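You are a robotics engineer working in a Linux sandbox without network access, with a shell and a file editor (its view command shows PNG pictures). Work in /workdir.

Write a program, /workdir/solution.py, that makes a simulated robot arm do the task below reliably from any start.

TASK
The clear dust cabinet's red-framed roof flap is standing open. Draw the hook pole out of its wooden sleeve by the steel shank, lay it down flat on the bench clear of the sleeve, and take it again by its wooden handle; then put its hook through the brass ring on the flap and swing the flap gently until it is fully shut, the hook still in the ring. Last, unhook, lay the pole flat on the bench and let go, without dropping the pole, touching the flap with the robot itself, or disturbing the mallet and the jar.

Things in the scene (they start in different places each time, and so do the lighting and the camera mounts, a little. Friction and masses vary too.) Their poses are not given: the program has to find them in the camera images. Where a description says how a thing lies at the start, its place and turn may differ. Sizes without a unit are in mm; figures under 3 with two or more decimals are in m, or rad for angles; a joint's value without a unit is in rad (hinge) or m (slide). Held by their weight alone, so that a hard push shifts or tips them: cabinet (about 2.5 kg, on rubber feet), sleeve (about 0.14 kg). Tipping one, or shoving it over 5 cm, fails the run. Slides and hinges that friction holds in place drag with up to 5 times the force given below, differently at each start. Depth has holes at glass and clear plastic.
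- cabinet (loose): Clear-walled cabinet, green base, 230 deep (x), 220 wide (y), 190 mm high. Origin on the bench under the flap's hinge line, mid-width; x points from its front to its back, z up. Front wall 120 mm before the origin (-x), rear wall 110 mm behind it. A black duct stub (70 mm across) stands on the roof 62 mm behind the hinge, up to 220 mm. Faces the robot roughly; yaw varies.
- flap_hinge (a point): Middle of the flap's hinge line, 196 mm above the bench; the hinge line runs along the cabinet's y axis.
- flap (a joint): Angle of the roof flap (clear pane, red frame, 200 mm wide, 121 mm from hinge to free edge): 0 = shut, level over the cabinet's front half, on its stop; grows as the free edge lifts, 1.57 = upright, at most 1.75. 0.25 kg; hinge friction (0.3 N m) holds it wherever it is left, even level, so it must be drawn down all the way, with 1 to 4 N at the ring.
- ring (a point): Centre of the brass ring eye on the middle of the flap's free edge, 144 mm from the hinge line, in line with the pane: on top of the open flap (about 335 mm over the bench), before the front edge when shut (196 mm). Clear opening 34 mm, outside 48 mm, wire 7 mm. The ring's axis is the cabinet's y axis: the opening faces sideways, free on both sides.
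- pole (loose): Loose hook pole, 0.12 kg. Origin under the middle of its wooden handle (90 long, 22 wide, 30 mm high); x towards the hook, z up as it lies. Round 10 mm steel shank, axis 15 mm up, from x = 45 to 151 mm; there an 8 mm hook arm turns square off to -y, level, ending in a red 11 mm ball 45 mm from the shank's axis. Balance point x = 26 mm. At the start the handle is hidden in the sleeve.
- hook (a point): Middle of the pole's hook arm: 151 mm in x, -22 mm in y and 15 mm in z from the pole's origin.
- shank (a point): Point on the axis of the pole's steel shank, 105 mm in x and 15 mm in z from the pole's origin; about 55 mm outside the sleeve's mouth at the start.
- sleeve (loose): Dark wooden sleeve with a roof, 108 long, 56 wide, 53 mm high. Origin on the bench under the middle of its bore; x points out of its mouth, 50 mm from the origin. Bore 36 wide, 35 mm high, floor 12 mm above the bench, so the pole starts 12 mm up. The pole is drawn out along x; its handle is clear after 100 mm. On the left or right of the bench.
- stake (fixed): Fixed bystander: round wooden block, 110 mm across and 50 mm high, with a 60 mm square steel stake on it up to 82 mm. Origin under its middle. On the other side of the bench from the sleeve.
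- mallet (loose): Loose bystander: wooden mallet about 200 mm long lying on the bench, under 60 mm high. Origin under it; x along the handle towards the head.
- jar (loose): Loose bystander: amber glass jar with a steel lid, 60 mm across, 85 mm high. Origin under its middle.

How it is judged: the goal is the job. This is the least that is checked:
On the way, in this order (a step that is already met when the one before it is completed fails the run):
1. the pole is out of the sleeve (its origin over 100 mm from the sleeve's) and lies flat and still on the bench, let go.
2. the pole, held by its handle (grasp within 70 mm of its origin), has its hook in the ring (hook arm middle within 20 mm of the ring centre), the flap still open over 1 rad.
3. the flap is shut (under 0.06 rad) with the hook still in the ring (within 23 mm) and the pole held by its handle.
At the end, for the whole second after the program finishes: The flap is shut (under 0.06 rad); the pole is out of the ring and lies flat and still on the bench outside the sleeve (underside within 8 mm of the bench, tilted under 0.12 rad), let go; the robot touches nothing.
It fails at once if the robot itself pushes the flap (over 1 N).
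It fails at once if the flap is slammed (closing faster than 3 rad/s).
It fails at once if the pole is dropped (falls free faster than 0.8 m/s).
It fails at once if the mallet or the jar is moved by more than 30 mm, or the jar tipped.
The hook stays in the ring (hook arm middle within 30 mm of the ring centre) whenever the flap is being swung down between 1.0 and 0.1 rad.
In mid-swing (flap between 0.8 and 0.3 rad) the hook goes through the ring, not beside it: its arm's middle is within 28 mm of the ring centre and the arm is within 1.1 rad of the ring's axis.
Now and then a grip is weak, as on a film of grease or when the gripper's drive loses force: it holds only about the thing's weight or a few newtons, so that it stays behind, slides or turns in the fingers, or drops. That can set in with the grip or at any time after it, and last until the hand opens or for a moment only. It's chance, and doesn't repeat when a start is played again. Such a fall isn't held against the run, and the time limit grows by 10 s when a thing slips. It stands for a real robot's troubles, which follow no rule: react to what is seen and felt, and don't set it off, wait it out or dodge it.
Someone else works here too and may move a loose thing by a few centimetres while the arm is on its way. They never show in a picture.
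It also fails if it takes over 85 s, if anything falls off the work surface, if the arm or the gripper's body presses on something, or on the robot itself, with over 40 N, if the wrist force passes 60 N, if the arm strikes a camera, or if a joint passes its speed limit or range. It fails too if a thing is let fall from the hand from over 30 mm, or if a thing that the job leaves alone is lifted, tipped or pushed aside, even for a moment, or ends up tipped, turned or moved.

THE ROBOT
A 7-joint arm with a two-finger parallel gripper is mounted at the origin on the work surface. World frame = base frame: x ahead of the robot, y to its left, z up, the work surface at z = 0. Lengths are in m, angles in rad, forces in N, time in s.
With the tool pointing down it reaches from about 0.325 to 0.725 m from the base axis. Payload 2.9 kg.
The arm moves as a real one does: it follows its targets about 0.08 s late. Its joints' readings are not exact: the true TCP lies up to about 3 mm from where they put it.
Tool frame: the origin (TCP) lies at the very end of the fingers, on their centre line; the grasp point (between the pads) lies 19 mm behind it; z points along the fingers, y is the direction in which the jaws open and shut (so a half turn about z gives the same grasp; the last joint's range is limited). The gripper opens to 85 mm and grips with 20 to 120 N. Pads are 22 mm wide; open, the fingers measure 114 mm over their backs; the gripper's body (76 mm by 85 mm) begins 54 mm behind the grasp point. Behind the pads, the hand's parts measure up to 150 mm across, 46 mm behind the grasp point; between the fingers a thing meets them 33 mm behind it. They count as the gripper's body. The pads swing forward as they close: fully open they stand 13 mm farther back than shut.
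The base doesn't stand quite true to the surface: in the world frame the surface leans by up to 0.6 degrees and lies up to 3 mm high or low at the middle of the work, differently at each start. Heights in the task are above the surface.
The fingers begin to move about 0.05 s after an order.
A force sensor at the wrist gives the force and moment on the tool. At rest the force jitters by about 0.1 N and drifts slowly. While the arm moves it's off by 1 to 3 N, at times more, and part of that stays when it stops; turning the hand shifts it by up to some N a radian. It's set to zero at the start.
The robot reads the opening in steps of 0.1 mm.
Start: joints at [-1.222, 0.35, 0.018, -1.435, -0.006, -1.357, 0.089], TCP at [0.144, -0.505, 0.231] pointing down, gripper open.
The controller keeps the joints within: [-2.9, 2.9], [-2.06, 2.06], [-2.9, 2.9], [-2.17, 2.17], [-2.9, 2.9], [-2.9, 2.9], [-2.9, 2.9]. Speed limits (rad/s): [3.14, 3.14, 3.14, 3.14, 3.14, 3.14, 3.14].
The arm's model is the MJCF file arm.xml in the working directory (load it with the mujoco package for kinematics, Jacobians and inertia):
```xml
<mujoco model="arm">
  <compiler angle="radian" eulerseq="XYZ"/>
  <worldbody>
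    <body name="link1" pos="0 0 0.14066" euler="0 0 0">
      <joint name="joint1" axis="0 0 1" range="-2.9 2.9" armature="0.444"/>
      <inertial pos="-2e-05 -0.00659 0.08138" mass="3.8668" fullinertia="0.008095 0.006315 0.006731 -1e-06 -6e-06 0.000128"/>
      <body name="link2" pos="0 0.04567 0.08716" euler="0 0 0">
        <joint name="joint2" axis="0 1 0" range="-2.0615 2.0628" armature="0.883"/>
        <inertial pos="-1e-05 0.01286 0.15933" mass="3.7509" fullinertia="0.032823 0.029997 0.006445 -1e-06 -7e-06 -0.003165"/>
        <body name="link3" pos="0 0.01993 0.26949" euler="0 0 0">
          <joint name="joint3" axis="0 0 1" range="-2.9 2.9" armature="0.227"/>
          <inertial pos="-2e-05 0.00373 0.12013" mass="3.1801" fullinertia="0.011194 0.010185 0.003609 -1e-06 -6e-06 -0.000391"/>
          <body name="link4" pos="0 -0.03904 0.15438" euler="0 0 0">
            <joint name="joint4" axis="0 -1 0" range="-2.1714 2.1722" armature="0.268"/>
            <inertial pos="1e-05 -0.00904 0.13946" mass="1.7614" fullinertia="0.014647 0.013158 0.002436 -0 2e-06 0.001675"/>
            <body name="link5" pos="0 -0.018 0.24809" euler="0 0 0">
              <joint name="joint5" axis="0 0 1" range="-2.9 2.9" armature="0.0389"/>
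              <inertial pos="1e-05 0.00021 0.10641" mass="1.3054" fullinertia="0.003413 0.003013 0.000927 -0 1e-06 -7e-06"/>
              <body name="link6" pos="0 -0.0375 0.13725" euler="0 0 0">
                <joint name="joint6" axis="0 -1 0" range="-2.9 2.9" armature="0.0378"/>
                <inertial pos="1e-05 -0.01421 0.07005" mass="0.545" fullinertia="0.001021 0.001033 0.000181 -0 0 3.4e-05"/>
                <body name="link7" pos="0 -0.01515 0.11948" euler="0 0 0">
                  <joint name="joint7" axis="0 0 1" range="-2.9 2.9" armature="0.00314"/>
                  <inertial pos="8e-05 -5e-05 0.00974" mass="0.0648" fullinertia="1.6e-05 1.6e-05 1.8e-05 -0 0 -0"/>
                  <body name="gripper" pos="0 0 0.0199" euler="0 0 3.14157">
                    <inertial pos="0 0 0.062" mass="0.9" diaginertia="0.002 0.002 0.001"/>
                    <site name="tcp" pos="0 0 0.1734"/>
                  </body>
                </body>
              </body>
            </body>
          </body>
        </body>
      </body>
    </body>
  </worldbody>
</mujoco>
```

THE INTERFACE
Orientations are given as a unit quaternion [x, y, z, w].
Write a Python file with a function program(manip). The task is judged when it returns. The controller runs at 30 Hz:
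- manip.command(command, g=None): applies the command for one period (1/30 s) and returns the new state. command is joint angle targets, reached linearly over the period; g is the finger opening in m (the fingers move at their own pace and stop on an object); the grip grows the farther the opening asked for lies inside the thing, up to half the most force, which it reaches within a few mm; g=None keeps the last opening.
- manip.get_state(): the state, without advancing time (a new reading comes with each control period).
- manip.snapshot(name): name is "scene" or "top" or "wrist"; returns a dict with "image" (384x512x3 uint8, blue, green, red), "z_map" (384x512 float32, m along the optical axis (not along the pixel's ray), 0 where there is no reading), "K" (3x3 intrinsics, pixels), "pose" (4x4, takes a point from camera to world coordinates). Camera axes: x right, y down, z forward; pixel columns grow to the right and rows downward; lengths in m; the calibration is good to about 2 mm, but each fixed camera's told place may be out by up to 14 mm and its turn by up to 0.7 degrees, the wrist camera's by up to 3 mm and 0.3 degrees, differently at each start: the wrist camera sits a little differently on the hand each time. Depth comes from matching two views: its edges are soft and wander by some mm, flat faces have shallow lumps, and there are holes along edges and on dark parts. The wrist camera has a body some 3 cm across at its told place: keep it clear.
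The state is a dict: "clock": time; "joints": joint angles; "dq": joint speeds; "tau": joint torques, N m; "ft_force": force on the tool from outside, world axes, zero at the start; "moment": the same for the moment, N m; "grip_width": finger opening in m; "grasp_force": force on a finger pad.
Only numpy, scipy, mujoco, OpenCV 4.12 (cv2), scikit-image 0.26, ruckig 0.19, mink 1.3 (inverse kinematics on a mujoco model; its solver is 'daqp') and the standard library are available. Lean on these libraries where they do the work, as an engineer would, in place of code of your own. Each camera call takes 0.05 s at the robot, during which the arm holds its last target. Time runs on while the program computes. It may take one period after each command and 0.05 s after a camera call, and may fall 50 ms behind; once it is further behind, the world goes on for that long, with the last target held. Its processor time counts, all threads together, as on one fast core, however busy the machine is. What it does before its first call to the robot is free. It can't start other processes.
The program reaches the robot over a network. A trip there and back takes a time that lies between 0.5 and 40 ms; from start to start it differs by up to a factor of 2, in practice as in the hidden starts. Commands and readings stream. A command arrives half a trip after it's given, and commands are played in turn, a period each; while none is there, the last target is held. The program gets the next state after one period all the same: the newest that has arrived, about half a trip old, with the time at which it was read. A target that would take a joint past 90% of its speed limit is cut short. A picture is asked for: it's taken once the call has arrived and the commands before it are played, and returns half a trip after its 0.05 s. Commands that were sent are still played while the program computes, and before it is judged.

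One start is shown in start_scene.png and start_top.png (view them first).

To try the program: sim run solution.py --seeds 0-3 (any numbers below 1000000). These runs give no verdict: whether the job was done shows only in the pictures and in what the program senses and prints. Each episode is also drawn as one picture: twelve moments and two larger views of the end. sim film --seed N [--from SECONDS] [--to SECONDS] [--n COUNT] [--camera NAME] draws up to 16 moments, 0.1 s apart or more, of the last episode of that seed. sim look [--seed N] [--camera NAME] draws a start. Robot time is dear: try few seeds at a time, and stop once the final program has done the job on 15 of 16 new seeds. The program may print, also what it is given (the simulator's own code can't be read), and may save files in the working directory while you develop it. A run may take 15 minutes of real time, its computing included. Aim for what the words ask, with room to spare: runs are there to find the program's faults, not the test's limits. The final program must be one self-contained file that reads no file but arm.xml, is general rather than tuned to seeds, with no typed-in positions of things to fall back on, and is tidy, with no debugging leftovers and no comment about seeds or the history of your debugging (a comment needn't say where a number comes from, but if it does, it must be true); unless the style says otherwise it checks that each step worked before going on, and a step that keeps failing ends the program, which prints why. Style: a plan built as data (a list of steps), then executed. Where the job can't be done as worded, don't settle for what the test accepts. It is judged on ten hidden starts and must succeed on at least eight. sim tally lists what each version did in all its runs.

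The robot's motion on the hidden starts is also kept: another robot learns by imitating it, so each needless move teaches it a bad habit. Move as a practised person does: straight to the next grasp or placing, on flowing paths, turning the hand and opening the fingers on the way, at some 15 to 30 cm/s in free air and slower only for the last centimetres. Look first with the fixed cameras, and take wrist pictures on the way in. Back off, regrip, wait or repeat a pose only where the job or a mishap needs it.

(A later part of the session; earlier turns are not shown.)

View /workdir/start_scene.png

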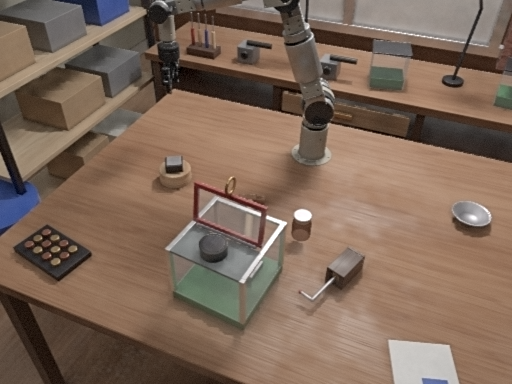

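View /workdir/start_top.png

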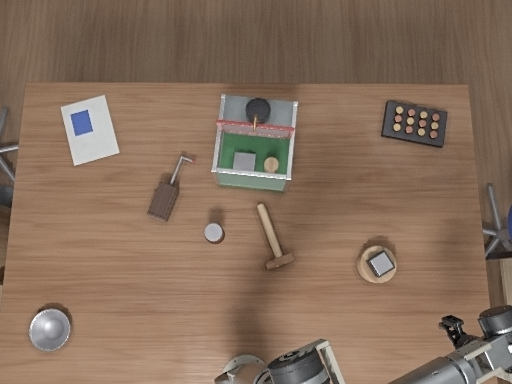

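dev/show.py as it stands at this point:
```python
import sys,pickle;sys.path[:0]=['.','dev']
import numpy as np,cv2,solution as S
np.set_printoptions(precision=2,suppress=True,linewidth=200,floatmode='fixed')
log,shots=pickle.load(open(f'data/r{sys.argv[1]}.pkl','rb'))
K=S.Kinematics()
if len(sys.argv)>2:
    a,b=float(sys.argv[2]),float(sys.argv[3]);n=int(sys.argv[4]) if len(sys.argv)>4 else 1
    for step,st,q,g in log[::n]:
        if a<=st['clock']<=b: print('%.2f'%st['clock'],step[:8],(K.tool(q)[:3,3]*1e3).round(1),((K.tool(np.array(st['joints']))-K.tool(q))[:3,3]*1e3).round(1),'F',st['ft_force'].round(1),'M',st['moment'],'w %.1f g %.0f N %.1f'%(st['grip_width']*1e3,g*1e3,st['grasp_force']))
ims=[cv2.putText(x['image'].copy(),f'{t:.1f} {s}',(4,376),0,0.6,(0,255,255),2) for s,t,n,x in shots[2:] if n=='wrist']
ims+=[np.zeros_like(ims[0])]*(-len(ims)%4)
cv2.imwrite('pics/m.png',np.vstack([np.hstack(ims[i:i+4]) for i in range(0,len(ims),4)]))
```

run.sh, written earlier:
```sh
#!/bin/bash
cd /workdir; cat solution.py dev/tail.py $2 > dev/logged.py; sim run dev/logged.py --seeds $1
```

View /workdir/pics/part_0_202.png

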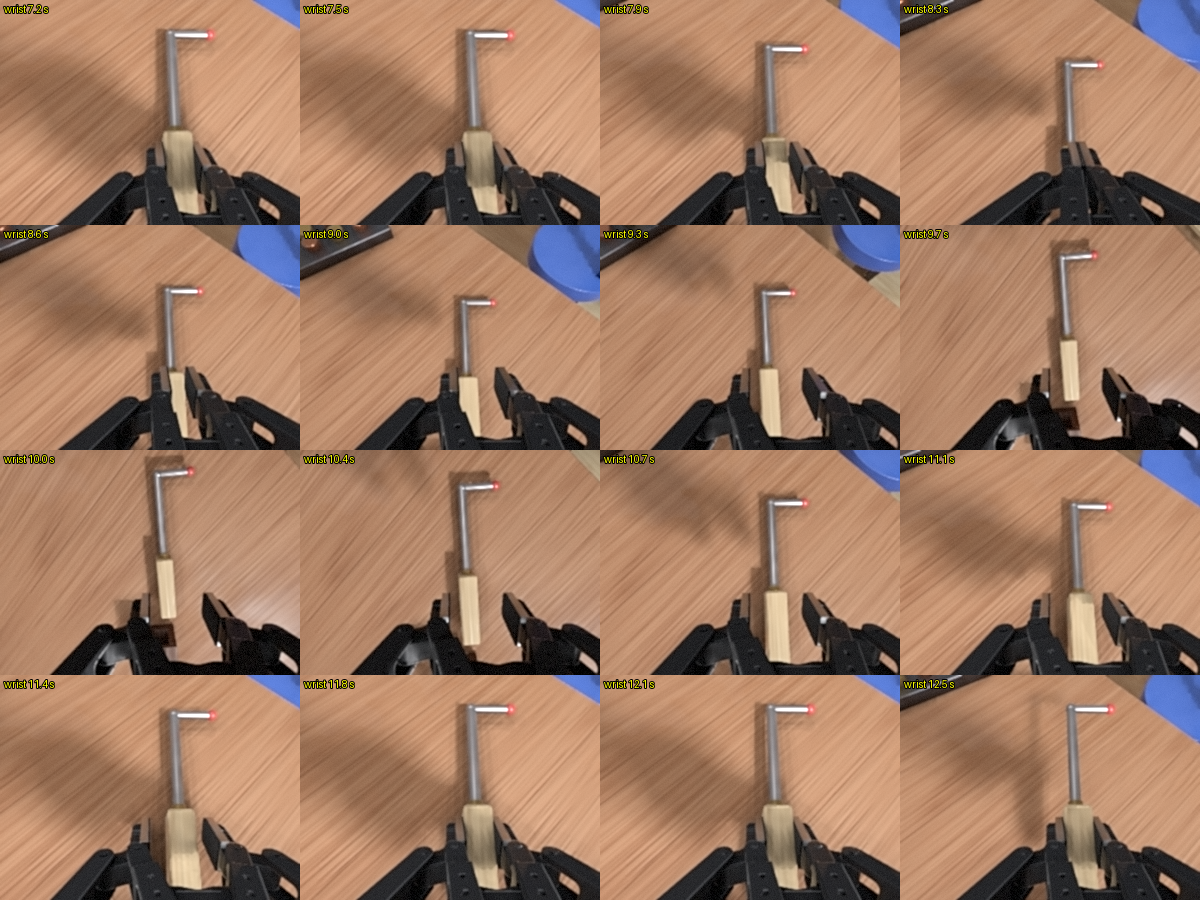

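```bash
cd /workdir && sim run solution.py --seeds 204-207 2>&1 | tee /tmp/f2.txt
```

```text
seed 204: ran (26.92 s, 0.06 s of it while the program computed)
  peaks (forces smoothed over 0.04 s; joint_speed as a share of its limit): {'wrist_N': 31.95, 'joint_speed': 0.83}
  printed:
    Could not take the pole by its handle: the hand met an unexpected force.
    The flap is shut and the pole lies on the bench.
seed 205: ran (23.84 s, 0.06 s of it while the program computed)
  peaks (forces smoothed over 0.04 s; joint_speed as a share of its limit): {'wrist_N': 14.45, 'joint_speed': 0.63}
  printed:
    The flap is shut and the pole lies on the bench.
seed 206: ran (25.22 s, 0.09 s of it while the program computed)
  peaks (forces smoothed over 0.04 s; joint_speed as a share of its limit): {'wrist_N': 16.3, 'joint_speed': 0.64}
  printed:
    The flap is shut and the pole lies on the bench.
seed 207: ran (35.73 s, 0.13 s of it while the program computed)
  peaks (forces smoothed over 0.04 s; joint_speed as a share of its limit): {'wrist_N': 10.21, 'joint_speed': 0.63}; upsets: ['cabinet was moved 16 mm at 5.0 s']
  printed:
    Could not put the hook through the ring: the hook did not go into the ring.
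    Could not swing the flap shut: the pole is slipping in the fingers.
    The flap is shut and the pole lies on the bench.
seed 204 drawn, picture: /workdir/pics/film_37_204.png
seed 205 drawn, picture: /workdir/pics/film_37_205.png
seed 206 drawn, picture: /workdir/pics/film_37_206.png
seed 207 drawn, picture: /workdir/pics/film_37_207.png
4 run
```

View /workdir/pics/film_37_204.png

View /workdir/pics/film_37_207.png

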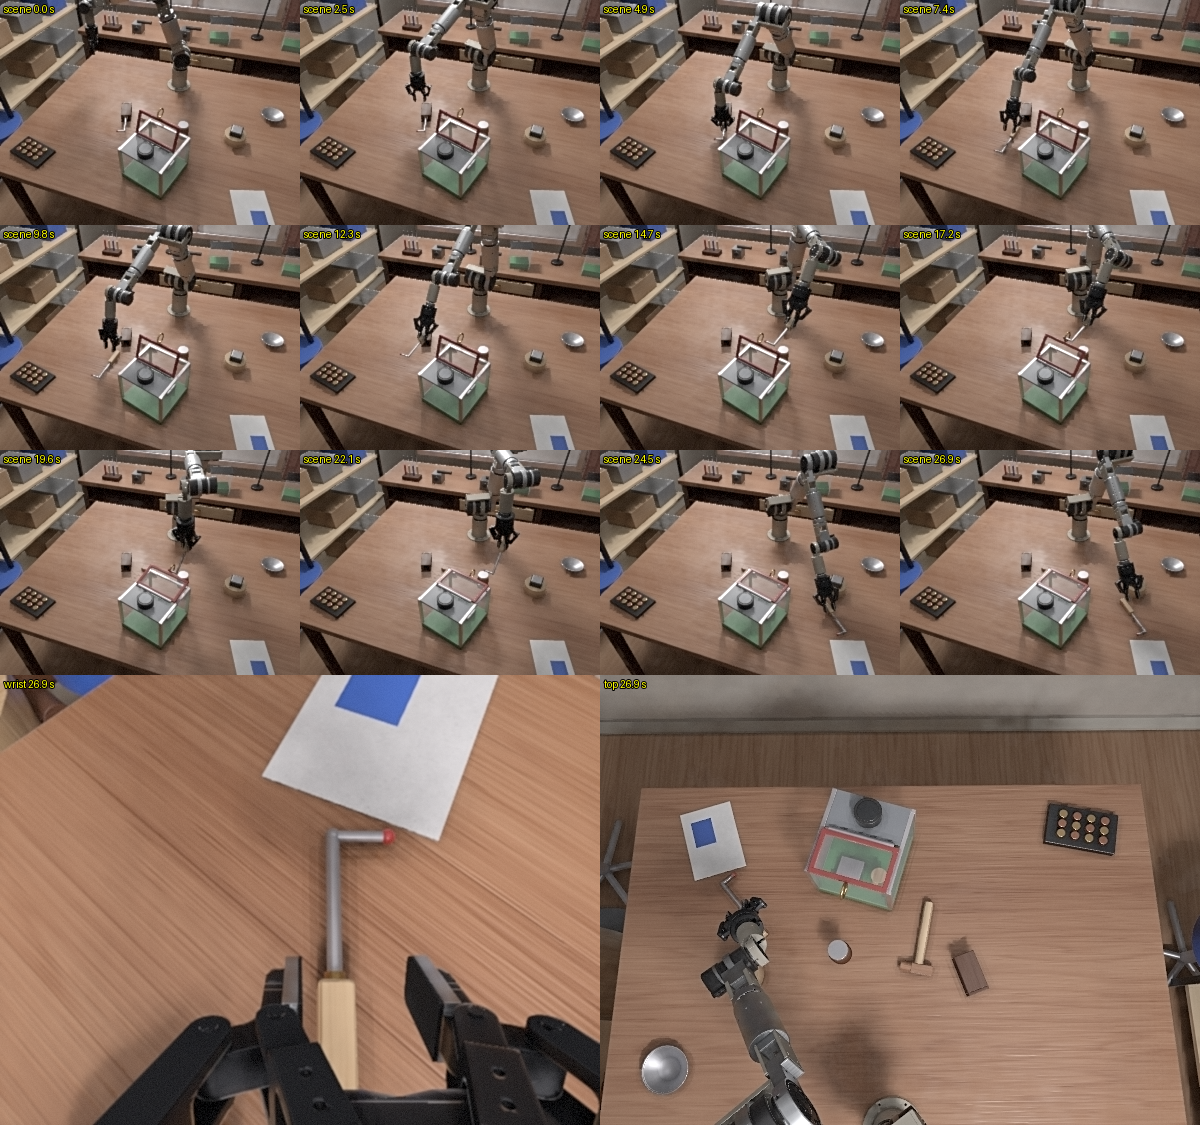

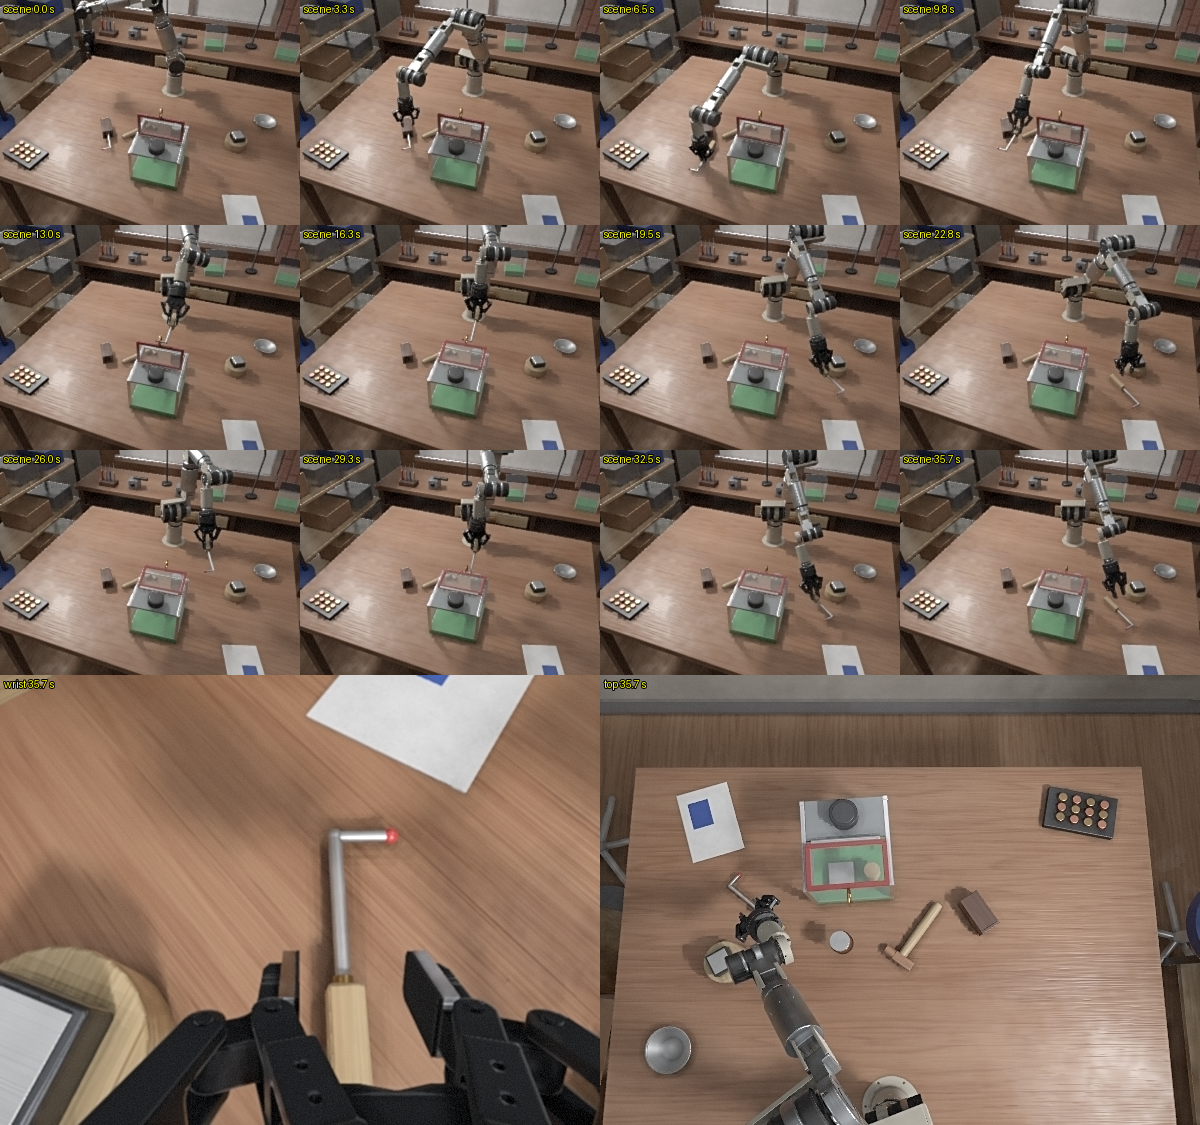

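```bash
cd /workdir && sim film --seed 204 --from 6.3 --to 9.0 --n 16 --camera wrist; sim film --seed 207 --from 12.5 --to 17.5 --n 16 --camera wrist; dev/run.sh 204 > /tmp/c.txt 2>&1; dev/run.sh 207 >> /tmp/c.txt 2>&1; cat /tmp/c.txt
```

```text
picture: /workdir/pics/part_1_204.png
picture: /workdir/pics/part_2_207.png
seed 204: ran (22.9 s, 0.11 s of it while the program computed)
  peaks (forces smoothed over 0.04 s; joint_speed as a share of its limit): {'wrist_N': 10.54, 'joint_speed': 0.58}
  printed:
    0.00 survey the bench
    0.00 take the pole by its shank
      0.00 lean -0.00 swerve -0.17
      2.71 pole [ 387.5 -207.    12.2] h 11.2 ypr [17.7  0.  -0.1] moved 20.2
      3.07 pole [ 387.6 -209.4   12.6] h 11.6 ypr [18.7  0.2  0.4] moved 1.7
    4.17 draw the pole out
      5.20 grip at [82.1 -0.7  7.5] rpy deg [ 0.7 -0.2  0.3] shift 0.7
    5.20 lay the pole on the bench
      5.90 grip at [82.3 -0.5  7.6] rpy deg [ 0.6  0.5 -0.1] shift 0.7
    7.17 take the pole by its handle
      7.97 pole [ 497.2 -308.    -0.9] h -0.3 ypr [-2.4  0.4  0.7] moved 1.1
    9.00 put the hook through the ring
      12.03 grip at [33.6 -0.4 12.8] rpy deg [ -0.3 -38.7  -0.2] shift 1.5
      12.06 cab [708.4  66.8  -0.5] yaw -0.296 flap 1.261 hook [-68.1  -4.9 -16.4] F [-0.9  1.4 -3. ]
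      12.59 grip at [33.8 -0.6 12.9] rpy deg [ -0.2 -38.7   0. ] shift 0.4
      12.62 cab [708.4  67.7  -0.1] yaw -0.295 flap 1.264 hook [-26.9  55.  -26.9] F [ 0.8 -0.1 -2.4]
      13.36 grip at [33.7 -0.4 12.7] rpy deg [ -0.3 -38.9  -0.2] shift 0.2
      13.39 cab [709.3  68.1   0.1] yaw -0.295 flap 1.263 hook [0.4 7.4 0.7] F [ 1.  -0.2 -1.1]
    13.39 swing the flap shut
      14.16 grip at [33.8 -1.  12.6] rpy deg [ -0.1 -38.2   0.1] shift 1.5
      14.19 cab [709.1  67.3  -0.1] yaw -0.298 flap 1.260 hook [  5.   -1.5 -13.2] F [ 4.  -0.5  4. ]
      14.79 grip at [33.7 -0.7 12.5] rpy deg [ -0.1 -38.3   0.1] shift 0.4
      14.82 cab [709.1  68.2  -0. ] yaw -0.287 flap 1.015 hook [  4.   -2.8 -13.9] F [ 4.2 -2.   2.6]
      15.36 grip at [33.5 -0.6 12.6] rpy deg [ -0.1 -38.2   0. ] shift 0.2
      15.39 cab [709.   67.3   0.4] yaw -0.294 flap 0.619 hook [  0.2   0.1 -12.2] F [ 2.6 -1.5  2.6]
      16.52 grip at [33.4 -0.6 12.4] rpy deg [ -0.1 -37.8   0. ] shift 1.1
      16.62 cab [709.1  67.7   1.5] yaw -0.297 flap -0.005 hook [ -1.6   1.6 -12.8] F [ 0.  -0.5  7.1]
    16.62 unhook
      17.69 grip at [33.1 -1.  12.7] rpy deg [  0.1 -38.5   0.4] shift 1.8
      17.73 cab [708.7  68.8   1.6] yaw -0.291 flap -0.002 hook [-11.2  49.5   2.3] F [ 1.1  0.  -0.6]
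    17.73 lay the pole down
      19.46 grip at [33.6 -0.8 12.7] rpy deg [ -0.  -38.6   0.2] shift 0.5
    20.79 withdraw the hand
      21.46 pole [545.8 380.5   1.7] h -0.2 ypr [40.5  0.3 -0.5] moved 5.1
    The flap is shut and the pole lies on the bench.
    KEY 16926
seed 204 drawn, picture: /workdir/pics/film_38_204.png
1 run
seed 207: ran (22.81 s)
  peaks (forces smoothed over 0.04 s; joint_speed as a share of its limit): {'wrist_N': 9.33, 'joint_speed': 0.63}; upsets: ['cabinet was moved 16 mm at 5.0 s']
  printed:
    0.00 survey the bench
    0.00 take the pole by its shank
      0.00 lean -0.00 swerve -0.17
      3.05 pole [ 506.7 -238.5   14.3] h 11.9 ypr [32.6  0.7  0.2] moved 11.9
      3.42 pole [ 507.1 -238.3   13.8] h 11.3 ypr [32.6  0.4  0.2] moved 0.8
    4.54 draw the pole out
      5.58 grip at [79.7 -1.4  7.4] rpy deg [ 0.3 -0.   0.1] shift 2.7
    5.58 lay the pole on the bench
    6.98 take the pole by its handle
      7.77 pole [ 629.2 -159.5    1.6] h -0.2 ypr [-0.4  0.8 -0. ] moved 2.8
    8.78 put the hook through the ring
      11.35 grip at [34.2 -1.6 12.3] rpy deg [  0.5 -39.    0.3] shift 1.4
      11.38 cab [665.7 107.2   1.3] yaw 0.058 flap 1.595 hook [-58.3 -13.  -72.8] F [-0.7  3.4 -1.4]
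      11.89 grip at [34.1 -1.7 12.4] rpy deg [  0.5 -39.    0.4] shift 0.2
      11.93 cab [665.6 105.2   0.2] yaw 0.057 flap 1.593 hook [-11.8  62.7 -40.7] F [-0.3  1.3 -2.8]
      12.70 grip at [33.9 -1.3 12.1] rpy deg [  0.3 -39.2  -0.1] shift 0.5
      12.73 cab [666.2 105.8   0.8] yaw 0.059 flap 1.590 hook [-0.3 12.8  0.9] F [-0.8  0.4 -2. ]
    12.73 swing the flap shut
      13.38 grip at [34.6 -1.2 12.1] rpy deg [  0.1 -39.   -0.2] shift 0.8
      13.41 cab [666.5 105.1   1.1] yaw 0.059 flap 1.549 hook [  5.7   0.1 -12.5] F [ 2.6  0.  -0.3]
      14.02 grip at [34.1 -1.6 12.2] rpy deg [  0.4 -38.6   0.2] shift 0.8
      14.05 cab [666.3 106.    0.8] yaw 0.057 flap 1.320 hook [  8.4   0.4 -10.7] F [2.7 0.1 1.8]
      14.63 grip at [34.2 -1.2 12.3] rpy deg [  0.2 -38.7  -0.2] shift 0.3
      14.67 cab [666.5 105.3   0.6] yaw 0.067 flap 0.970 hook [  3.3   2.3 -12.5] F [2.1 0.6 0.3]
      15.18 grip at [34.4 -1.5 12.1] rpy deg [  0.5 -38.8   0.3] shift 0.6
      15.21 cab [666.9 104.6   1.2] yaw 0.059 flap 0.609 hook [ -0.7   0.8 -12.1] F [ 1.4 -0.1 -0.1]
      16.34 grip at [34.  -1.5 12.2] rpy deg [  0.5 -38.4   0.4] shift 0.8
      16.46 cab [666.9 104.3   1.5] yaw 0.055 flap -0.003 hook [  1.5  -0.6 -12.2] F [-0.3  0.1  6.1]
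    16.46 unhook
      17.53 grip at [34.3 -1.6 12.3] rpy deg [  0.4 -39.1   0.2] shift 1.6
      17.57 cab [665.8 104.2   2.2] yaw 0.058 flap -0.004 hook [-9.6 52.9  5.9] F [ 0.2  0.3 -1.1]
    17.57 lay the pole down
      19.35 grip at [34.2 -1.6 12.3] rpy deg [  0.5 -39.1   0.3] shift 0.1
    20.68 withdraw the hand
      21.35 pole [490.9 334.2   2.3] h -0.1 ypr [47.1  0.6  1. ] moved 10.7
    The flap is shut and the pole lies on the bench.
    KEY 41877
seed 207 drawn, picture: /workdir/pics/film_39_207.png
1 run
```

View /workdir/pics/part_1_204.png

View /workdir/pics/part_2_207.png

```bash
cd /workdir && python dev/show.py 16926 6.4 9.0 1
```

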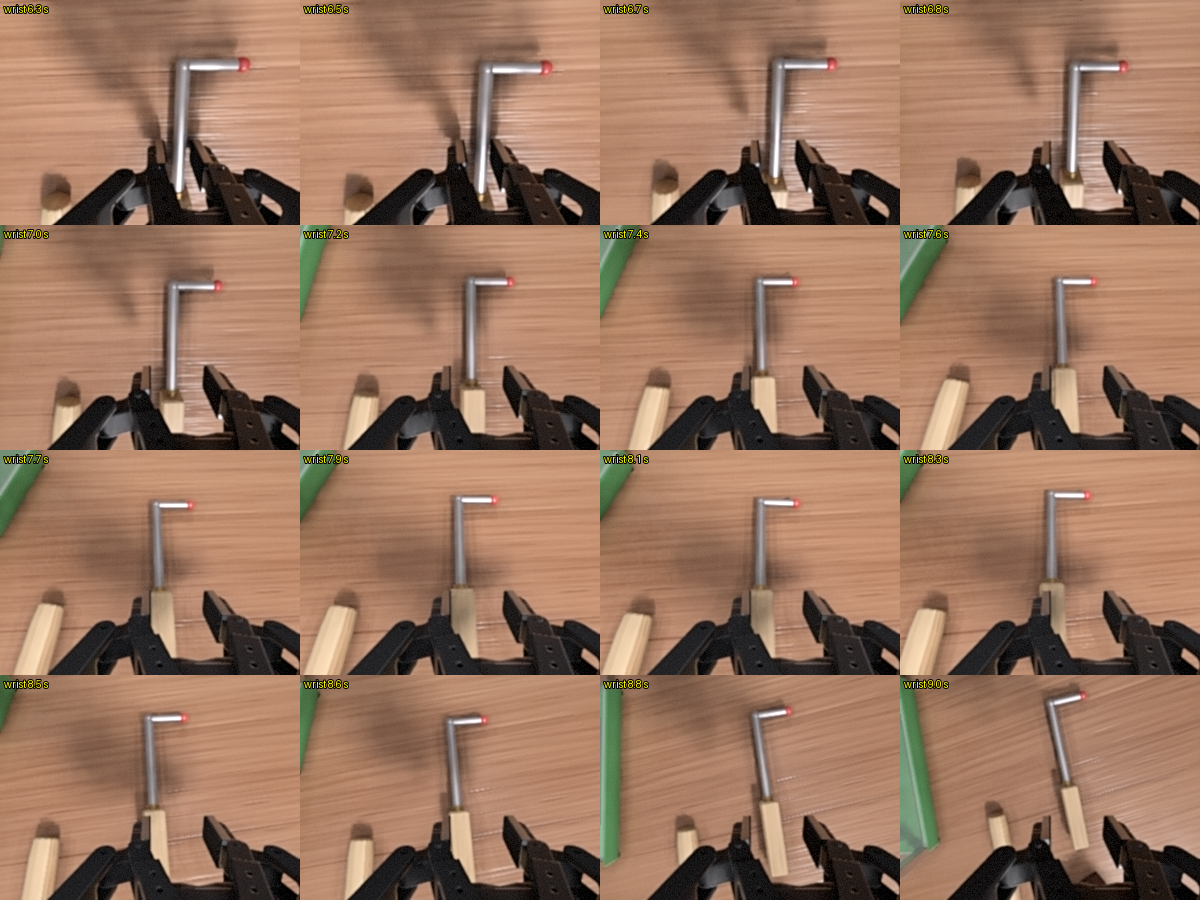

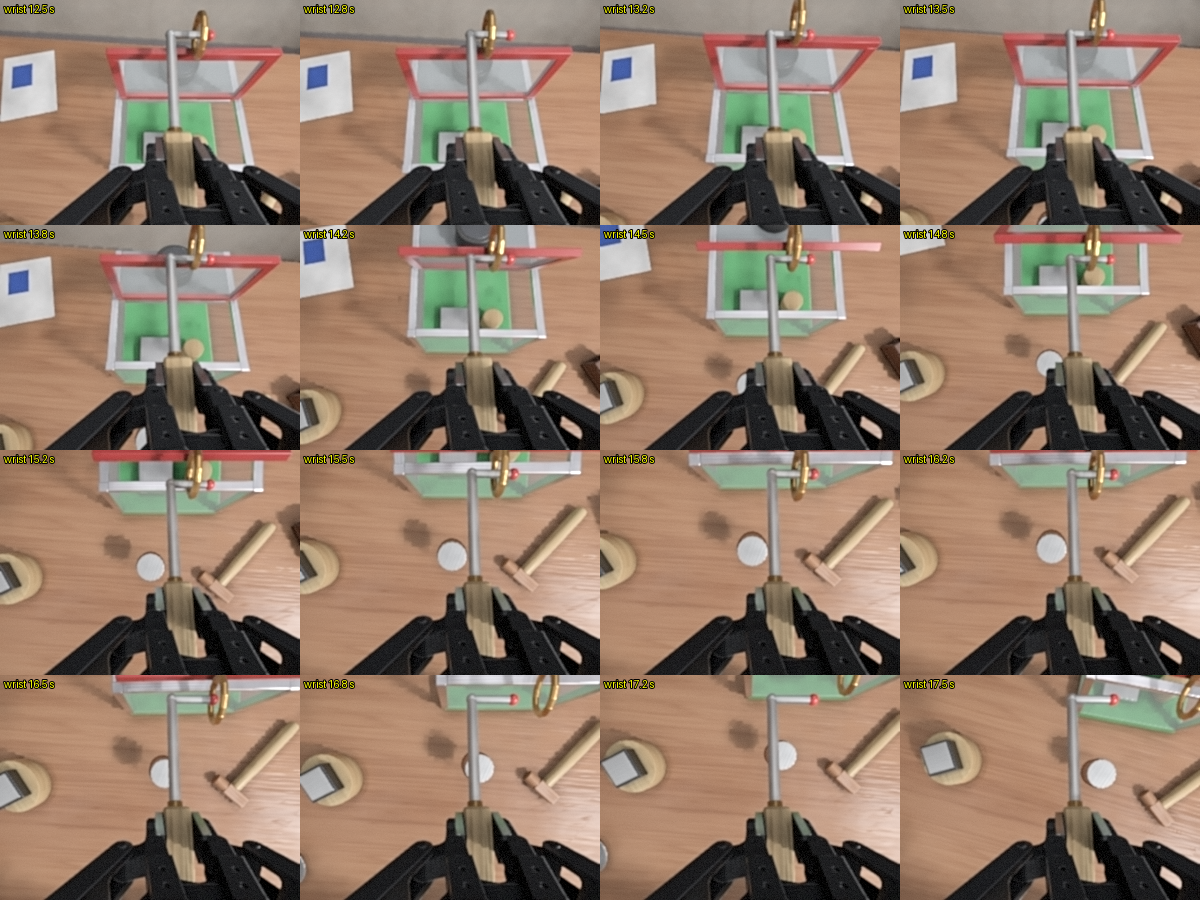

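```text
6.40 lay the  [ 578.70 -312.20   17.00] [0.20 0.30 7.90] F [ 0.50  0.90 -0.00] M [-0.04 -0.08  0.00] w 7.3 g 0 N 59.8
6.43 lay the  [ 578.70 -312.20   14.40] [1.40 1.20 8.10] F [-0.30  1.00 -0.50] M [-0.01 -0.08 -0.00] w 7.3 g 0 N 59.8
6.47 lay the  [ 578.70 -312.20   12.10] [2.60 2.40 8.10] F [-0.20 -0.10 -1.20] M [-0.04 -0.08 -0.00] w 7.3 g 0 N 59.8
6.50 lay the  [ 578.70 -312.20   10.30] [3.60 3.10 7.60] F [ 0.10  1.00 -1.70] M [ 0.06 -0.13 -0.00] w 7.3 g 0 N 59.8
6.53 lay the  [ 578.80 -312.20    9.10] [4.00 3.00 6.50] F [ 1.20 -0.20 -1.80] M [ 0.01 -0.16 -0.01] w 7.3 g 0 N 59.8
6.57 lay the  [ 578.80 -312.20    8.60] [3.40 2.30 4.80] F [ 0.10 -1.30 -2.40] M [-0.02 -0.08  0.01] w 7.3 g 0 N 59.8
6.60 lay the  [ 578.80 -312.20    8.40] [2.70 1.80 3.10] F [ 0.40 -1.10 -2.40] M [-0.02 -0.10  0.00] w 7.3 g 0 N 59.8
6.63 lay the  [ 578.80 -312.20    8.40] [2.20 1.50 1.70] F [ 0.90 -0.40 -1.80] M [-0.03 -0.07  0.00] w 7.3 g 0 N 59.8
6.67 lay the  [ 578.80 -312.20    8.40] [1.80 1.20 1.00] F [ 0.40 -0.30 -1.50] M [-0.01 -0.08 -0.01] w 7.3 g 0 N 59.8
6.70 lay the  [ 578.80 -312.20    8.40] [1.60 0.90 0.70] F [ 0.50 -0.20 -0.90] M [-0.02 -0.09  0.01] w 7.3 g 0 N 59.8
6.73 lay the  [ 578.80 -312.20    8.40] [1.40 0.70 0.60] F [ 0.40 -0.20 -0.70] M [-0.03 -0.09 -0.00] w 7.3 g 21 N 59.8
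6.77 lay the  [ 578.80 -312.20    8.40] [1.30 0.60 0.60] F [ 0.40 -0.10 -0.80] M [-0.03 -0.11  0.00] w 7.3 g 21 N 59.8
6.80 lay the  [ 578.80 -312.20    8.40] [1.20 0.70 0.50] F [ 0.20 -0.00  0.20] M [-0.01 -0.01 -0.01] w 10.9 g 21 N 0.0
6.83 lay the  [ 578.80 -312.20    8.40] [1.20 0.70 0.50] F [ 0.20 -0.20  0.30] M [-0.01 -0.02 -0.00] w 15.7 g 21 N 0.0
6.87 lay the  [ 578.80 -312.20    8.40] [1.20 0.70 0.50] F [ 0.20 -0.10  0.10] M [-0.01 -0.02  0.01] w 20.2 g 21 N 0.0
6.90 lay the  [ 578.80 -312.20    8.40] [1.10 0.90 0.30] F [ 0.40 -0.10 -0.20] M [-0.02 -0.02 -0.00] w 21.2 g 21 N 0.0
6.93 lay the  [ 578.80 -312.20    8.70] [1.00 1.00 0.00] F [-0.00 -0.10 -0.10] M [-0.02 -0.02  0.01] w 21.3 g 21 N 0.0
6.97 lay the  [ 578.80 -312.20    9.40] [ 1.00  1.10 -0.70] F [ 0.10 -0.30 -0.00] M [-0.02 -0.02 -0.01] w 21.3 g 21 N 0.0
7.00 lay the  [ 578.80 -312.20   10.70] [ 1.10  1.30 -2.10] F [ 0.10 -0.50  0.00] M [-0.03 -0.02  0.01] w 21.3 g 21 N 0.0
7.03 lay the  [ 578.80 -312.20   13.00] [ 1.10  1.40 -4.30] F [ 0.20 -0.30 -0.10] M [-0.03 -0.02  0.01] w 21.3 g 21 N 0.0
7.07 lay the  [ 578.80 -312.20   16.00] [ 1.20  1.50 -7.40] F [ 0.60 -0.40  0.20] M [-0.02 -0.02  0.00] w 21.3 g 21 N 0.0
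7.10 lay the  [ 578.80 -312.20   19.60] [  0.70   1.90 -10.90] F [ 1.40 -0.20  0.10] M [-0.04 -0.06  0.01] w 21.3 g 21 N 0.0
7.13 lay the  [ 578.80 -312.20   23.50] [ -0.60   2.80 -14.70] F [ 0.60  0.70 -0.90] M [-0.00 -0.04  0.01] w 21.3 g 21 N 0.0
7.17 lay the  [ 578.80 -312.20   27.60] [ -2.00   3.30 -17.40] F [-0.40  1.20 -1.10] M [-0.01 -0.01  0.00] w 21.3 g 21 N 0.0
7.20 take the [ 578.70 -312.20   31.60] [ -3.20   3.40 -18.60] F [-1.30  0.50 -0.70] M [-0.01  0.01  0.01] w 21.3 g 42 N 0.0
7.23 take the [ 578.70 -312.20   35.30] [ -3.50   3.10 -18.20] F [-1.20  0.10 -0.60] M [-0.00  0.01  0.01] w 21.3 g 42 N 0.0
7.27 take the [ 578.50 -312.20   38.40] [ -2.80   2.50 -16.50] F [-1.20 -1.30 -1.00] M [-0.03 -0.03 -0.00] w 24.9 g 42 N 0.0
7.30 take the [ 578.00 -312.20   40.90] [ -1.50   1.80 -14.00] F [ 0.10 -0.90 -0.30] M [-0.02 -0.02  0.01] w 29.7 g 42 N 0.0
7.33 take the [ 577.40 -312.10   42.40] [ -0.10   1.20 -11.10] F [0.20 0.40 0.40] M [-0.02 -0.06  0.00] w 34.6 g 42 N 0.0
7.37 take the [ 576.40 -312.10   43.40] [ 1.40  0.40 -7.60] F [0.10 0.80 0.30] M [ 0.02 -0.02 -0.00] w 39.5 g 42 N 0.0
7.40 take the [ 575.10 -312.00   43.90] [ 3.30 -0.90 -4.00] F [1.10 1.00 0.90] M [-0.07 -0.08  0.01] w 41.8 g 42 N 0.0
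7.43 take the [ 573.50 -311.90   44.20] [ 4.90 -1.60 -1.50] F [0.80 0.30 0.70] M [-0.03 -0.08  0.00] w 42.0 g 42 N 0.0
7.47 take the [ 571.60 -311.80   44.50] [ 5.90 -1.90 -0.40] F [ 0.80  0.70 -0.10] M [-0.01 -0.06  0.00] w 42.0 g 42 N 0.0
7.50 take the [ 569.50 -311.70   44.90] [ 6.60 -2.00 -0.20] F [1.60 0.60 0.20] M [-0.01 -0.03  0.00] w 42.0 g 42 N 0.0
7.53 take the [ 567.10 -311.60   45.30] [ 7.40 -2.10 -0.20] F [ 2.00  0.10 -1.10] M [-0.01 -0.01 -0.00] w 42.0 g 42 N 0.0
7.57 take the [ 564.50 -311.40   45.70] [ 8.00 -2.10 -0.30] F [2.30 0.80 0.00] M [-0.01  0.01  0.01] w 42.0 g 42 N 0.0
7.60 take the [ 561.80 -311.30   46.10] [ 8.40 -2.00 -0.30] F [0.90 0.60 1.30] M [-0.03  0.02 -0.00] w 42.0 g 42 N 0.0
7.63 take the [ 559.10 -311.10   46.60] [ 8.00 -1.50 -0.20] F [-1.90 -0.10  1.30] M [0.07 0.18 0.02] w 42.0 g 42 N 0.0
7.67 take the [ 556.40 -311.00   47.00] [ 8.10 -1.50 -0.10] F [0.20 0.80 0.90] M [-0.01  0.10  0.01] w 42.0 g 42 N 0.0
7.70 take the [ 553.70 -310.80   47.50] [ 8.20 -1.60  0.10] F [ 0.40 -0.50  0.00] M [-0.01  0.13 -0.01] w 42.0 g 42 N 0.0
7.73 take the [ 551.00 -310.70   47.90] [ 8.30 -1.60  0.20] F [ 0.90 -0.40  1.40] M [-0.01  0.16  0.01] w 42.0 g 42 N 0.0
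7.77 take the [ 548.20 -310.50   48.40] [ 8.30 -1.60  0.40] F [ 1.40  1.10 -0.50] M [ 0.00  0.18 -0.00] w 42.0 g 42 N 0.0
7.80 take the [ 545.60 -310.40   48.80] [ 8.40 -1.40  0.40] F [ 0.50  0.70 -0.80] M [-0.01  0.21  0.00] w 42.0 g 42 N 0.0
7.83 take the [ 543.00 -310.20   49.30] [ 8.40 -1.10  0.50] F [1.30 1.20 0.70] M [0.01 0.24 0.01] w 42.0 g 42 N 0.0
7.87 take the [ 540.40 -310.10   49.70] [ 8.40 -0.90  0.50] F [1.60 1.10 0.30] M [0.01 0.27 0.00] w 42.0 g 42 N 0.0
7.97 take the [ 538.10 -310.00   50.10] [-0.40 -5.10  0.50] F [0.70 1.10 0.80] M [0.18 0.33 0.12] w 42.0 g 42 N 0.0
8.00 take the [ 536.30 -309.90   50.40] [ -3.00 -12.30   0.30] F [ -5.40 -11.70  -4.10] M [-0.63  0.96 -0.37] w 42.0 g 42 N 0.0
8.03 take the [ 534.70 -309.80   50.40] [ -1.80 -13.30   1.30] F [ 0.80 -3.60  0.10] M [-0.20  0.28 -0.12] w 42.0 g 42 N 0.0
8.07 take the [ 533.40 -309.70   49.90] [ -0.70 -10.70   2.00] F [ 0.30 -0.80  0.50] M [ 0.00  0.32 -0.01] w 42.0 g 42 N 0.0
8.10 take the [ 532.40 -309.70   48.70] [ 0.10 -7.50  3.00] F [ 0.70 -0.40  0.60] M [0.03 0.39 0.01] w 42.0 g 42 N 0.0
8.13 take the [ 531.70 -309.70   46.90] [ 0.50 -5.10  4.40] F [ 0.60  1.00 -0.30] M [0.06 0.38 0.04] w 42.0 g 42 N 0.0
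8.17 take the [ 531.30 -309.70   44.50] [ 0.30 -3.90  6.00] F [1.10 1.20 0.20] M [0.10 0.33 0.08] w 42.0 g 42 N 0.0
8.20 take the [ 531.10 -309.60   41.90] [-0.90 -4.60  7.50] F [ 1.10  0.50 -1.00] M [0.02 0.41 0.02] w 42.0 g 42 N 0.0
8.23 take the [ 531.10 -309.60   39.30] [-2.50 -6.70  9.70] F [-0.00  0.60 -0.20] M [0.09 0.42 0.07] w 42.0 g 42 N 0.0
8.27 take the [ 531.10 -309.60   36.60] [ -4.00 -10.20  11.60] F [ 1.20 -0.60  0.90] M [0.01 0.32 0.01] w 42.0 g 42 N 0.0
8.30 take the [ 531.10 -309.60   34.00] [ -6.00 -13.70  12.00] F [-1.50 -2.70 -0.50] M [-0.12  0.49 -0.11] w 42.0 g 42 N 0.0
8.33 take the [ 531.20 -309.60   31.30] [ -5.90 -14.50  12.50] F [-0.10 -1.10  0.20] M [-0.07  0.41 -0.08] w 42.0 g 42 N 0.0
8.37 take the [ 531.20 -309.70   28.60] [ -5.40 -12.70  12.80] F [ 1.70  0.50 -1.00] M [0.04 0.36 0.01] w 42.0 g 42 N 0.0
8.40 take the [ 531.30 -309.70   26.00] [ -4.80 -11.60  12.90] F [ 1.60  0.10 -0.90] M [0.02 0.40 0.02] w 42.0 g 42 N 0.0
8.43 take the [ 531.30 -309.70   23.30] [ -4.00 -10.60  13.00] F [-0.20 -0.80  1.20] M [0.01 0.37 0.00] w 42.0 g 42 N 0.0
8.47 take the [ 531.40 -309.70   20.60] [-3.20 -9.40 12.70] F [-0.50 -0.90 -0.00] M [-0.01  0.38 -0.02] w 42.0 g 42 N 0.0
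8.50 take the [ 531.40 -309.70   18.00] [-2.60 -8.00 12.10] F [-0.20 -0.50  0.90] M [-0.00  0.38  0.00] w 42.0 g 42 N 0.0
8.53 take the [ 531.40 -309.70   15.50] [-2.00 -6.50 11.30] F [-0.50  0.40 -0.70] M [-0.01  0.39 -0.00] w 42.0 g 42 N 0.0
8.57 take the [ 531.50 -309.70   13.30] [-1.30 -4.90 10.20] F [-0.10  0.80 -0.30] M [0.01 0.40 0.00] w 42.0 g 42 N 0.0
8.60 take the [ 531.50 -309.70   11.70] [-0.60 -3.30  8.60] F [ 0.50 -0.20 -0.50] M [-0.00  0.41 -0.00] w 42.0 g 42 N 0.0
8.63 take the [ 531.50 -309.70   10.80] [ 0.00 -1.70  6.70] F [ 0.50 -0.00 -0.80] M [ 0.01  0.41 -0.01] w 42.0 g 42 N 0.0
8.67 take the [ 531.50 -309.70   10.40] [ 0.50 -0.30  4.60] F [ 0.60  0.30 -1.00] M [0.03 0.41 0.00] w 42.0 g 42 N 0.0
8.70 take the [ 531.50 -309.70   10.30] [0.80 0.80 2.90] F [ 0.40  0.80 -1.10] M [0.06 0.40 0.05] w 42.0 g 42 N 0.0
8.73 take the [ 531.50 -309.70   10.30] [0.70 0.80 1.70] F [ 0.50 -0.80 -0.60] M [0.01 0.41 0.02] w 42.0 g 42 N 0.0
8.77 take the [ 531.50 -309.70   10.30] [0.50 0.40 1.10] F [ 0.40 -1.00 -0.10] M [-0.00  0.40  0.00] w 42.0 g 0 N 0.0
8.80 take the [ 531.50 -309.70   10.30] [0.30 0.10 0.80] F [ 0.30 -0.60  0.20] M [-0.01  0.40  0.00] w 42.0 g 0 N 0.0
8.90 take the [ 531.50 -309.70   10.30] [ 0.00 -0.40  0.50] F [ 0.10 -0.20  0.40] M [-0.01  0.41 -0.00] w 28.7 g 0 N 0.0
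8.93 take the [ 531.50 -309.70   10.30] [-0.00 -0.60  0.40] F [ 0.00 -0.50  0.20] M [ 0.00  0.41 -0.00] w 23.7 g 0 N 0.0
8.97 take the [ 531.50 -309.60   10.30] [ 0.10 -0.60  0.70] F [ 0.80 -0.30  1.70] M [ 0.00  0.39 -0.00] w 20.9 g 0 N 60.3
9.00 take the [ 531.50 -309.60   10.30] [ 0.20 -0.60  0.50] F [ 0.20 -0.30  2.00] M [0.02 0.28 0.01] w 20.9 g 0 N 61.1
```

```bash
cd /workdir && python - <<'E'
import sys,pickle,glob;sys.path[:0]=['.','dev']
import numpy as np,solution as S
np.set_printoptions(precision=2,suppress=True,linewidth=200,floatmode='fixed')
log,_=pickle.load(open('data/r16926.pkl','rb'))
for i,(s,st,q,g) in enumerate(log):
    if 7.5<st['clock']<9.6: print('%.2f'%st['clock'],q,(q-log[i-1][2])*30)
K=S.Kinematics()
print()
for f in sorted(glob.glob('data/r*.pkl')):
    log,_=pickle.load(open(f,'rb'))
    if not log or len(log[0])!=4 or 'tau' not in log[0][1]: continue
    out=[]
    for name in ('take the pole by its h','lay the pole down'):
        L=[l for l in log if l[0].startswith(name)]
        if not L: continue
        T=np.array([K.tool(l[2]) for l in L]);A=np.array([K.tool(np.array(l[1]['joints'])) for l in L])
        low=(T[:,2,3]<0.04)&(np.arange(len(L))>len(L)/2)
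        e=np.abs(np.einsum('ij,ij->i',(A-T)[:,:3,3],T[:,:3,1]))[low]
        Q=np.array([l[2] for l in L]);v=np.abs(np.diff(Q,axis=0))[low[1:]].max()*30
        out.append('side %.1f v %.2f q %s'%(e.max()*1e3,v,Q[low][-1][[2,4,5]]))
    print(f,*out)
E
```

```text
7.53 [-0.48  0.70  0.02 -1.40  0.08 -0.91 -0.47] [-0.37 -0.72  0.17 -1.32  0.49  1.52 -0.58]
7.57 [-0.50  0.67  0.02 -1.44  0.10 -0.86 -0.49] [-0.44 -0.74  0.22 -1.37  0.57  1.60 -0.68]
7.60 [-0.51  0.65  0.03 -1.49  0.12 -0.81 -0.52] [-0.52 -0.74  0.29 -1.38  0.64  1.63 -0.79]
7.63 [-0.53  0.63  0.05 -1.53  0.14 -0.75 -0.55] [-0.59 -0.71  0.36 -1.35  0.72  1.62 -0.90]
7.67 [-0.55  0.60  0.06 -1.58  0.17 -0.70 -0.58] [-0.67 -0.67  0.43 -1.31  0.81  1.59 -1.01]
7.70 [-0.58  0.58  0.08 -1.62  0.20 -0.65 -0.62] [-0.76 -0.64  0.52 -1.27  0.91  1.55 -1.15]
7.73 [-0.61  0.56  0.10 -1.66  0.23 -0.60 -0.66] [-0.86 -0.60  0.62 -1.23  1.03  1.51 -1.30]
7.77 [-0.64  0.54  0.12 -1.70  0.27 -0.55 -0.71] [-0.99 -0.56  0.74 -1.20  1.17  1.46 -1.48]
7.80 [-0.68  0.53  0.15 -1.74  0.32 -0.50 -0.77] [-1.12 -0.52  0.88 -1.15  1.32  1.39 -1.68]
7.83 [-0.72  0.51  0.19 -1.77  0.37 -0.46 -0.83] [-1.25 -0.46  1.01 -1.08  1.46  1.29 -1.85]
7.87 [-0.77  0.50  0.23 -1.81  0.42 -0.42 -0.90] [-1.45 -0.42  1.20 -1.06  1.68  1.24 -2.13]
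7.97 [-0.82  0.49  0.27 -1.84  0.48 -0.38 -0.97] [-1.39 -0.31  1.17 -0.87  1.63  0.99 -2.06]
8.00 [-0.86  0.48  0.30 -1.86  0.53 -0.36 -1.03] [-1.29 -0.22  1.09 -0.71  1.55  0.78 -1.95]
8.03 [-0.90  0.48  0.33 -1.88  0.58 -0.34 -1.10] [-1.19 -0.14  1.01 -0.59  1.48  0.64 -1.86]
8.07 [-0.93  0.47  0.36 -1.90  0.62 -0.32 -1.15] [-1.02 -0.06  0.86 -0.47  1.36  0.51 -1.70]
8.10 [-0.96  0.47  0.39 -1.91  0.66 -0.31 -1.20] [-0.83  0.03  0.70 -0.35  1.18  0.40 -1.49]
8.13 [-0.98  0.48  0.40 -1.92  0.69 -0.30 -1.24] [-0.61  0.10  0.51 -0.24  0.97  0.32 -1.23]
8.17 [-0.99  0.48  0.41 -1.92  0.72 -0.29 -1.27] [-0.39  0.14  0.32 -0.15  0.73  0.24 -0.93]
8.20 [-1.00  0.49  0.42 -1.92  0.74 -0.28 -1.30] [-0.22  0.17  0.17 -0.07  0.52  0.18 -0.67]
8.23 [-1.00  0.49  0.42 -1.93  0.75 -0.28 -1.31] [-0.11  0.17  0.08 -0.03  0.35  0.14 -0.47]
8.27 [-1.01  0.50  0.42 -1.93  0.76 -0.27 -1.32] [-0.06  0.17  0.05 -0.01  0.23  0.13 -0.33]
8.30 [-1.01  0.50  0.43 -1.93  0.76 -0.27 -1.33] [-0.07  0.17  0.07 -0.01  0.18  0.13 -0.28]
8.33 [-1.01  0.51  0.43 -1.93  0.77 -0.26 -1.34] [-0.10  0.17  0.11 -0.02  0.14  0.15 -0.24]
8.37 [-1.02  0.52  0.44 -1.93  0.77 -0.26 -1.35] [-0.12  0.17  0.14 -0.03  0.10  0.16 -0.21]
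8.40 [-1.02  0.52  0.44 -1.93  0.77 -0.25 -1.35] [-0.14  0.18  0.17 -0.03  0.07  0.17 -0.18]
8.43 [-1.03  0.53  0.45 -1.93  0.77 -0.25 -1.36] [-0.16  0.18  0.20 -0.04  0.03  0.18 -0.15]
8.47 [-1.03  0.53  0.46 -1.93  0.77 -0.24 -1.36] [-0.18  0.18  0.22 -0.04  0.00  0.19 -0.12]
8.50 [-1.04  0.54  0.46 -1.93  0.77 -0.23 -1.36] [-0.19  0.18  0.24 -0.05 -0.03  0.20 -0.09]
8.53 [-1.04  0.55  0.47 -1.94  0.77 -0.23 -1.37] [-0.20  0.17  0.26 -0.05 -0.07  0.21 -0.05]
8.57 [-1.05  0.55  0.48 -1.94  0.77 -0.22 -1.37] [-0.19  0.15  0.25 -0.06 -0.11  0.19  0.00]
8.60 [-1.06  0.55  0.49 -1.94  0.76 -0.22 -1.36] [-0.17  0.11  0.23 -0.05 -0.15  0.16  0.07]
8.63 [-1.06  0.56  0.49 -1.94  0.75 -0.21 -1.36] [-0.14  0.06  0.19 -0.05 -0.18  0.12  0.13]
8.67 [-1.06  0.56  0.50 -1.94  0.75 -0.21 -1.35] [-0.11  0.03  0.16 -0.05 -0.20  0.09  0.17]
8.70 [-1.07  0.56  0.50 -1.94  0.74 -0.21 -1.35] [-0.09  0.01  0.14 -0.04 -0.20  0.07  0.18]
8.73 [-1.07  0.56  0.51 -1.95  0.73 -0.20 -1.34] [-0.08  0.00  0.13 -0.04 -0.19  0.06  0.18]
8.77 [-1.07  0.56  0.51 -1.95  0.73 -0.20 -1.34] [-0.08  0.00  0.12 -0.04 -0.18  0.05  0.17]
8.80 [-1.08  0.56  0.52 -1.95  0.72 -0.20 -1.33] [-0.07  0.00  0.11 -0.03 -0.17  0.05  0.16]
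8.90 [-1.08  0.56  0.52 -1.95  0.72 -0.20 -1.33] [-0.07  0.00  0.10 -0.03 -0.16  0.05  0.15]
8.93 [-1.08  0.56  0.52 -1.95  0.71 -0.20 -1.32] [-0.06  0.00  0.10 -0.03 -0.15  0.04  0.14]
8.97 [-1.08  0.56  0.53 -1.95  0.71 -0.20 -1.32] [-0.06  0.00  0.09 -0.03 -0.15  0.04  0.14]
9.00 [-1.08  0.56  0.53 -1.95  0.70 -0.20 -1.31] [-0.06  0.00  0.09 -0.03 -0.14  0.04  0.13]
9.03 [-1.09  0.56  0.53 -1.95  0.70 -0.19 -1.31] [-0.05 -0.00  0.08 -0.03 -0.13  0.03  0.13]
9.07 [-1.09  0.56  0.53 -1.95  0.69 -0.19 -1.30] [-0.04 -0.02  0.06 -0.02 -0.13  0.02  0.13]
9.10 [-1.09  0.56  0.53 -1.95  0.69 -0.19 -1.30] [-0.02 -0.05  0.03 -0.01 -0.12 -0.02  0.14]
9.13 [-1.09  0.55  0.53 -1.95  0.69 -0.20 -1.29] [ 0.02 -0.10 -0.02 -0.00 -0.10 -0.07  0.16]
9.17 [-1.08  0.55  0.53 -1.95  0.68 -0.20 -1.29] [ 0.07 -0.16 -0.09  0.02 -0.07 -0.15  0.17]
9.20 [-1.08  0.54  0.53 -1.95  0.68 -0.21 -1.28] [ 0.13 -0.22 -0.17  0.04 -0.03 -0.23  0.17]
9.23 [-1.07  0.53  0.52 -1.95  0.68 -0.22 -1.28] [ 0.20 -0.28 -0.26  0.07  0.02 -0.31  0.16]
9.27 [-1.06  0.52  0.51 -1.95  0.69 -0.23 -1.27] [ 0.26 -0.31 -0.35  0.10  0.08 -0.37  0.13]
9.30 [-1.05  0.51  0.49 -1.94  0.69 -0.25 -1.27] [ 0.32 -0.33 -0.43  0.12  0.13 -0.42  0.09]
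9.33 [-1.04  0.50  0.47 -1.94  0.70 -0.26 -1.27] [ 0.37 -0.33 -0.49  0.14  0.17 -0.44  0.06]
9.43 [-1.03  0.49  0.46 -1.93  0.70 -0.28 -1.27] [ 0.41 -0.32 -0.54  0.16  0.19 -0.45  0.04]
9.46 [-1.01  0.48  0.44 -1.93  0.71 -0.29 -1.27] [ 0.44 -0.31 -0.58  0.16  0.20 -0.45  0.03]
9.49 [-1.00  0.47  0.42 -1.92  0.72 -0.30 -1.26] [ 0.46 -0.30 -0.59  0.15  0.20 -0.43  0.04]
9.53 [-0.98  0.46  0.40 -1.92  0.72 -0.32 -1.26] [ 0.48 -0.29 -0.59  0.13  0.18 -0.40  0.07]
9.56 [-0.97  0.45  0.38 -1.91  0.73 -0.33 -1.26] [ 0.50 -0.29 -0.58  0.11  0.15 -0.36  0.11]
9.59 [-0.95  0.44  0.36 -1.91  0.73 -0.34 -1.25] [ 0.52 -0.29 -0.56  0.07  0.12 -0.32  0.17]

data/r10908.pkl side 7.6 v 0.38 q [-0.24  0.06  0.08] side 10.2 v 0.28 q [-0.01  0.00  0.04]
data/r16926.pkl side 14.6 v 0.47 q [ 0.53  0.70 -0.20] side 4.6 v 0.26 q [ 0.07  0.01 -0.05]
data/r180.pkl side 5.2 v 0.22 q [-0.55 -0.18 -0.13] side 11.7 v 0.47 q [ 0.45  0.16 -0.10]
data/r27257.pkl side 9.0 v 0.93 q [ 0.70  0.22 -0.00] side 3.1 v 0.49 q [-0.41  0.13  0.08]
data/r29068.pkl side 2.3 v 0.20 q [ 0.10  0.01 -0.01] side 4.3 v 0.30 q [-0.04  0.02  0.09]
data/r38853.pkl side 8.8 v 0.95 q [ 0.58 -0.09  0.07] side 9.2 v 0.41 q [ 0.28 -0.05  0.01]
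data/r39063.pkl side 3.1 v 0.49 q [-0.37 -0.02 -0.01] side 2.8 v 0.69 q [-0.25  0.06  0.04]
data/r41877.pkl side 12.2 v 0.35 q [ 0.29  0.07 -0.03] side 8.7 v 0.61 q [ 0.42 -0.09  0.01]
data/r43824.pkl side 8.8 v 0.16 q [ 0.12  0.01 -0.02] side 5.9 v 0.58 q [ 0.30 -0.17  0.08]
data/r49620.pkl side 3.3 v 0.20 q [-0.22  0.05  0.06] side 3.4 v 0.32 q [ 0.17 -0.10  0.09]
data/r52748.pkl side 7.7 v 0.25 q [ 0.15 -0.00  0.02] side 5.4 v 0.25 q [ 0.25  0.25 -0.26]
data/r58492.pkl side 7.8 v 0.26 q [ 0.30  0.05 -0.02] side 4.5 v 0.71 q [ 0.42 -0.17  0.05]
data/r60809.pkl side 2.1 v 0.37 q [-0.25  0.14  0.15] side 5.6 v 0.30 q [-0.05  0.02  0.09]
data/r61883.pkl side 2.8 v 0.18 q [-0.21 -0.01 -0.01] side 7.7 v 0.58 q [ 0.38 -0.09  0.02]
data/r74209.pkl side 4.2 v 0.26 q [ 0.13  0.01 -0.00] side 2.1 v 0.28 q [-0.20  0.06  0.06]
data/r91823.pkl
```

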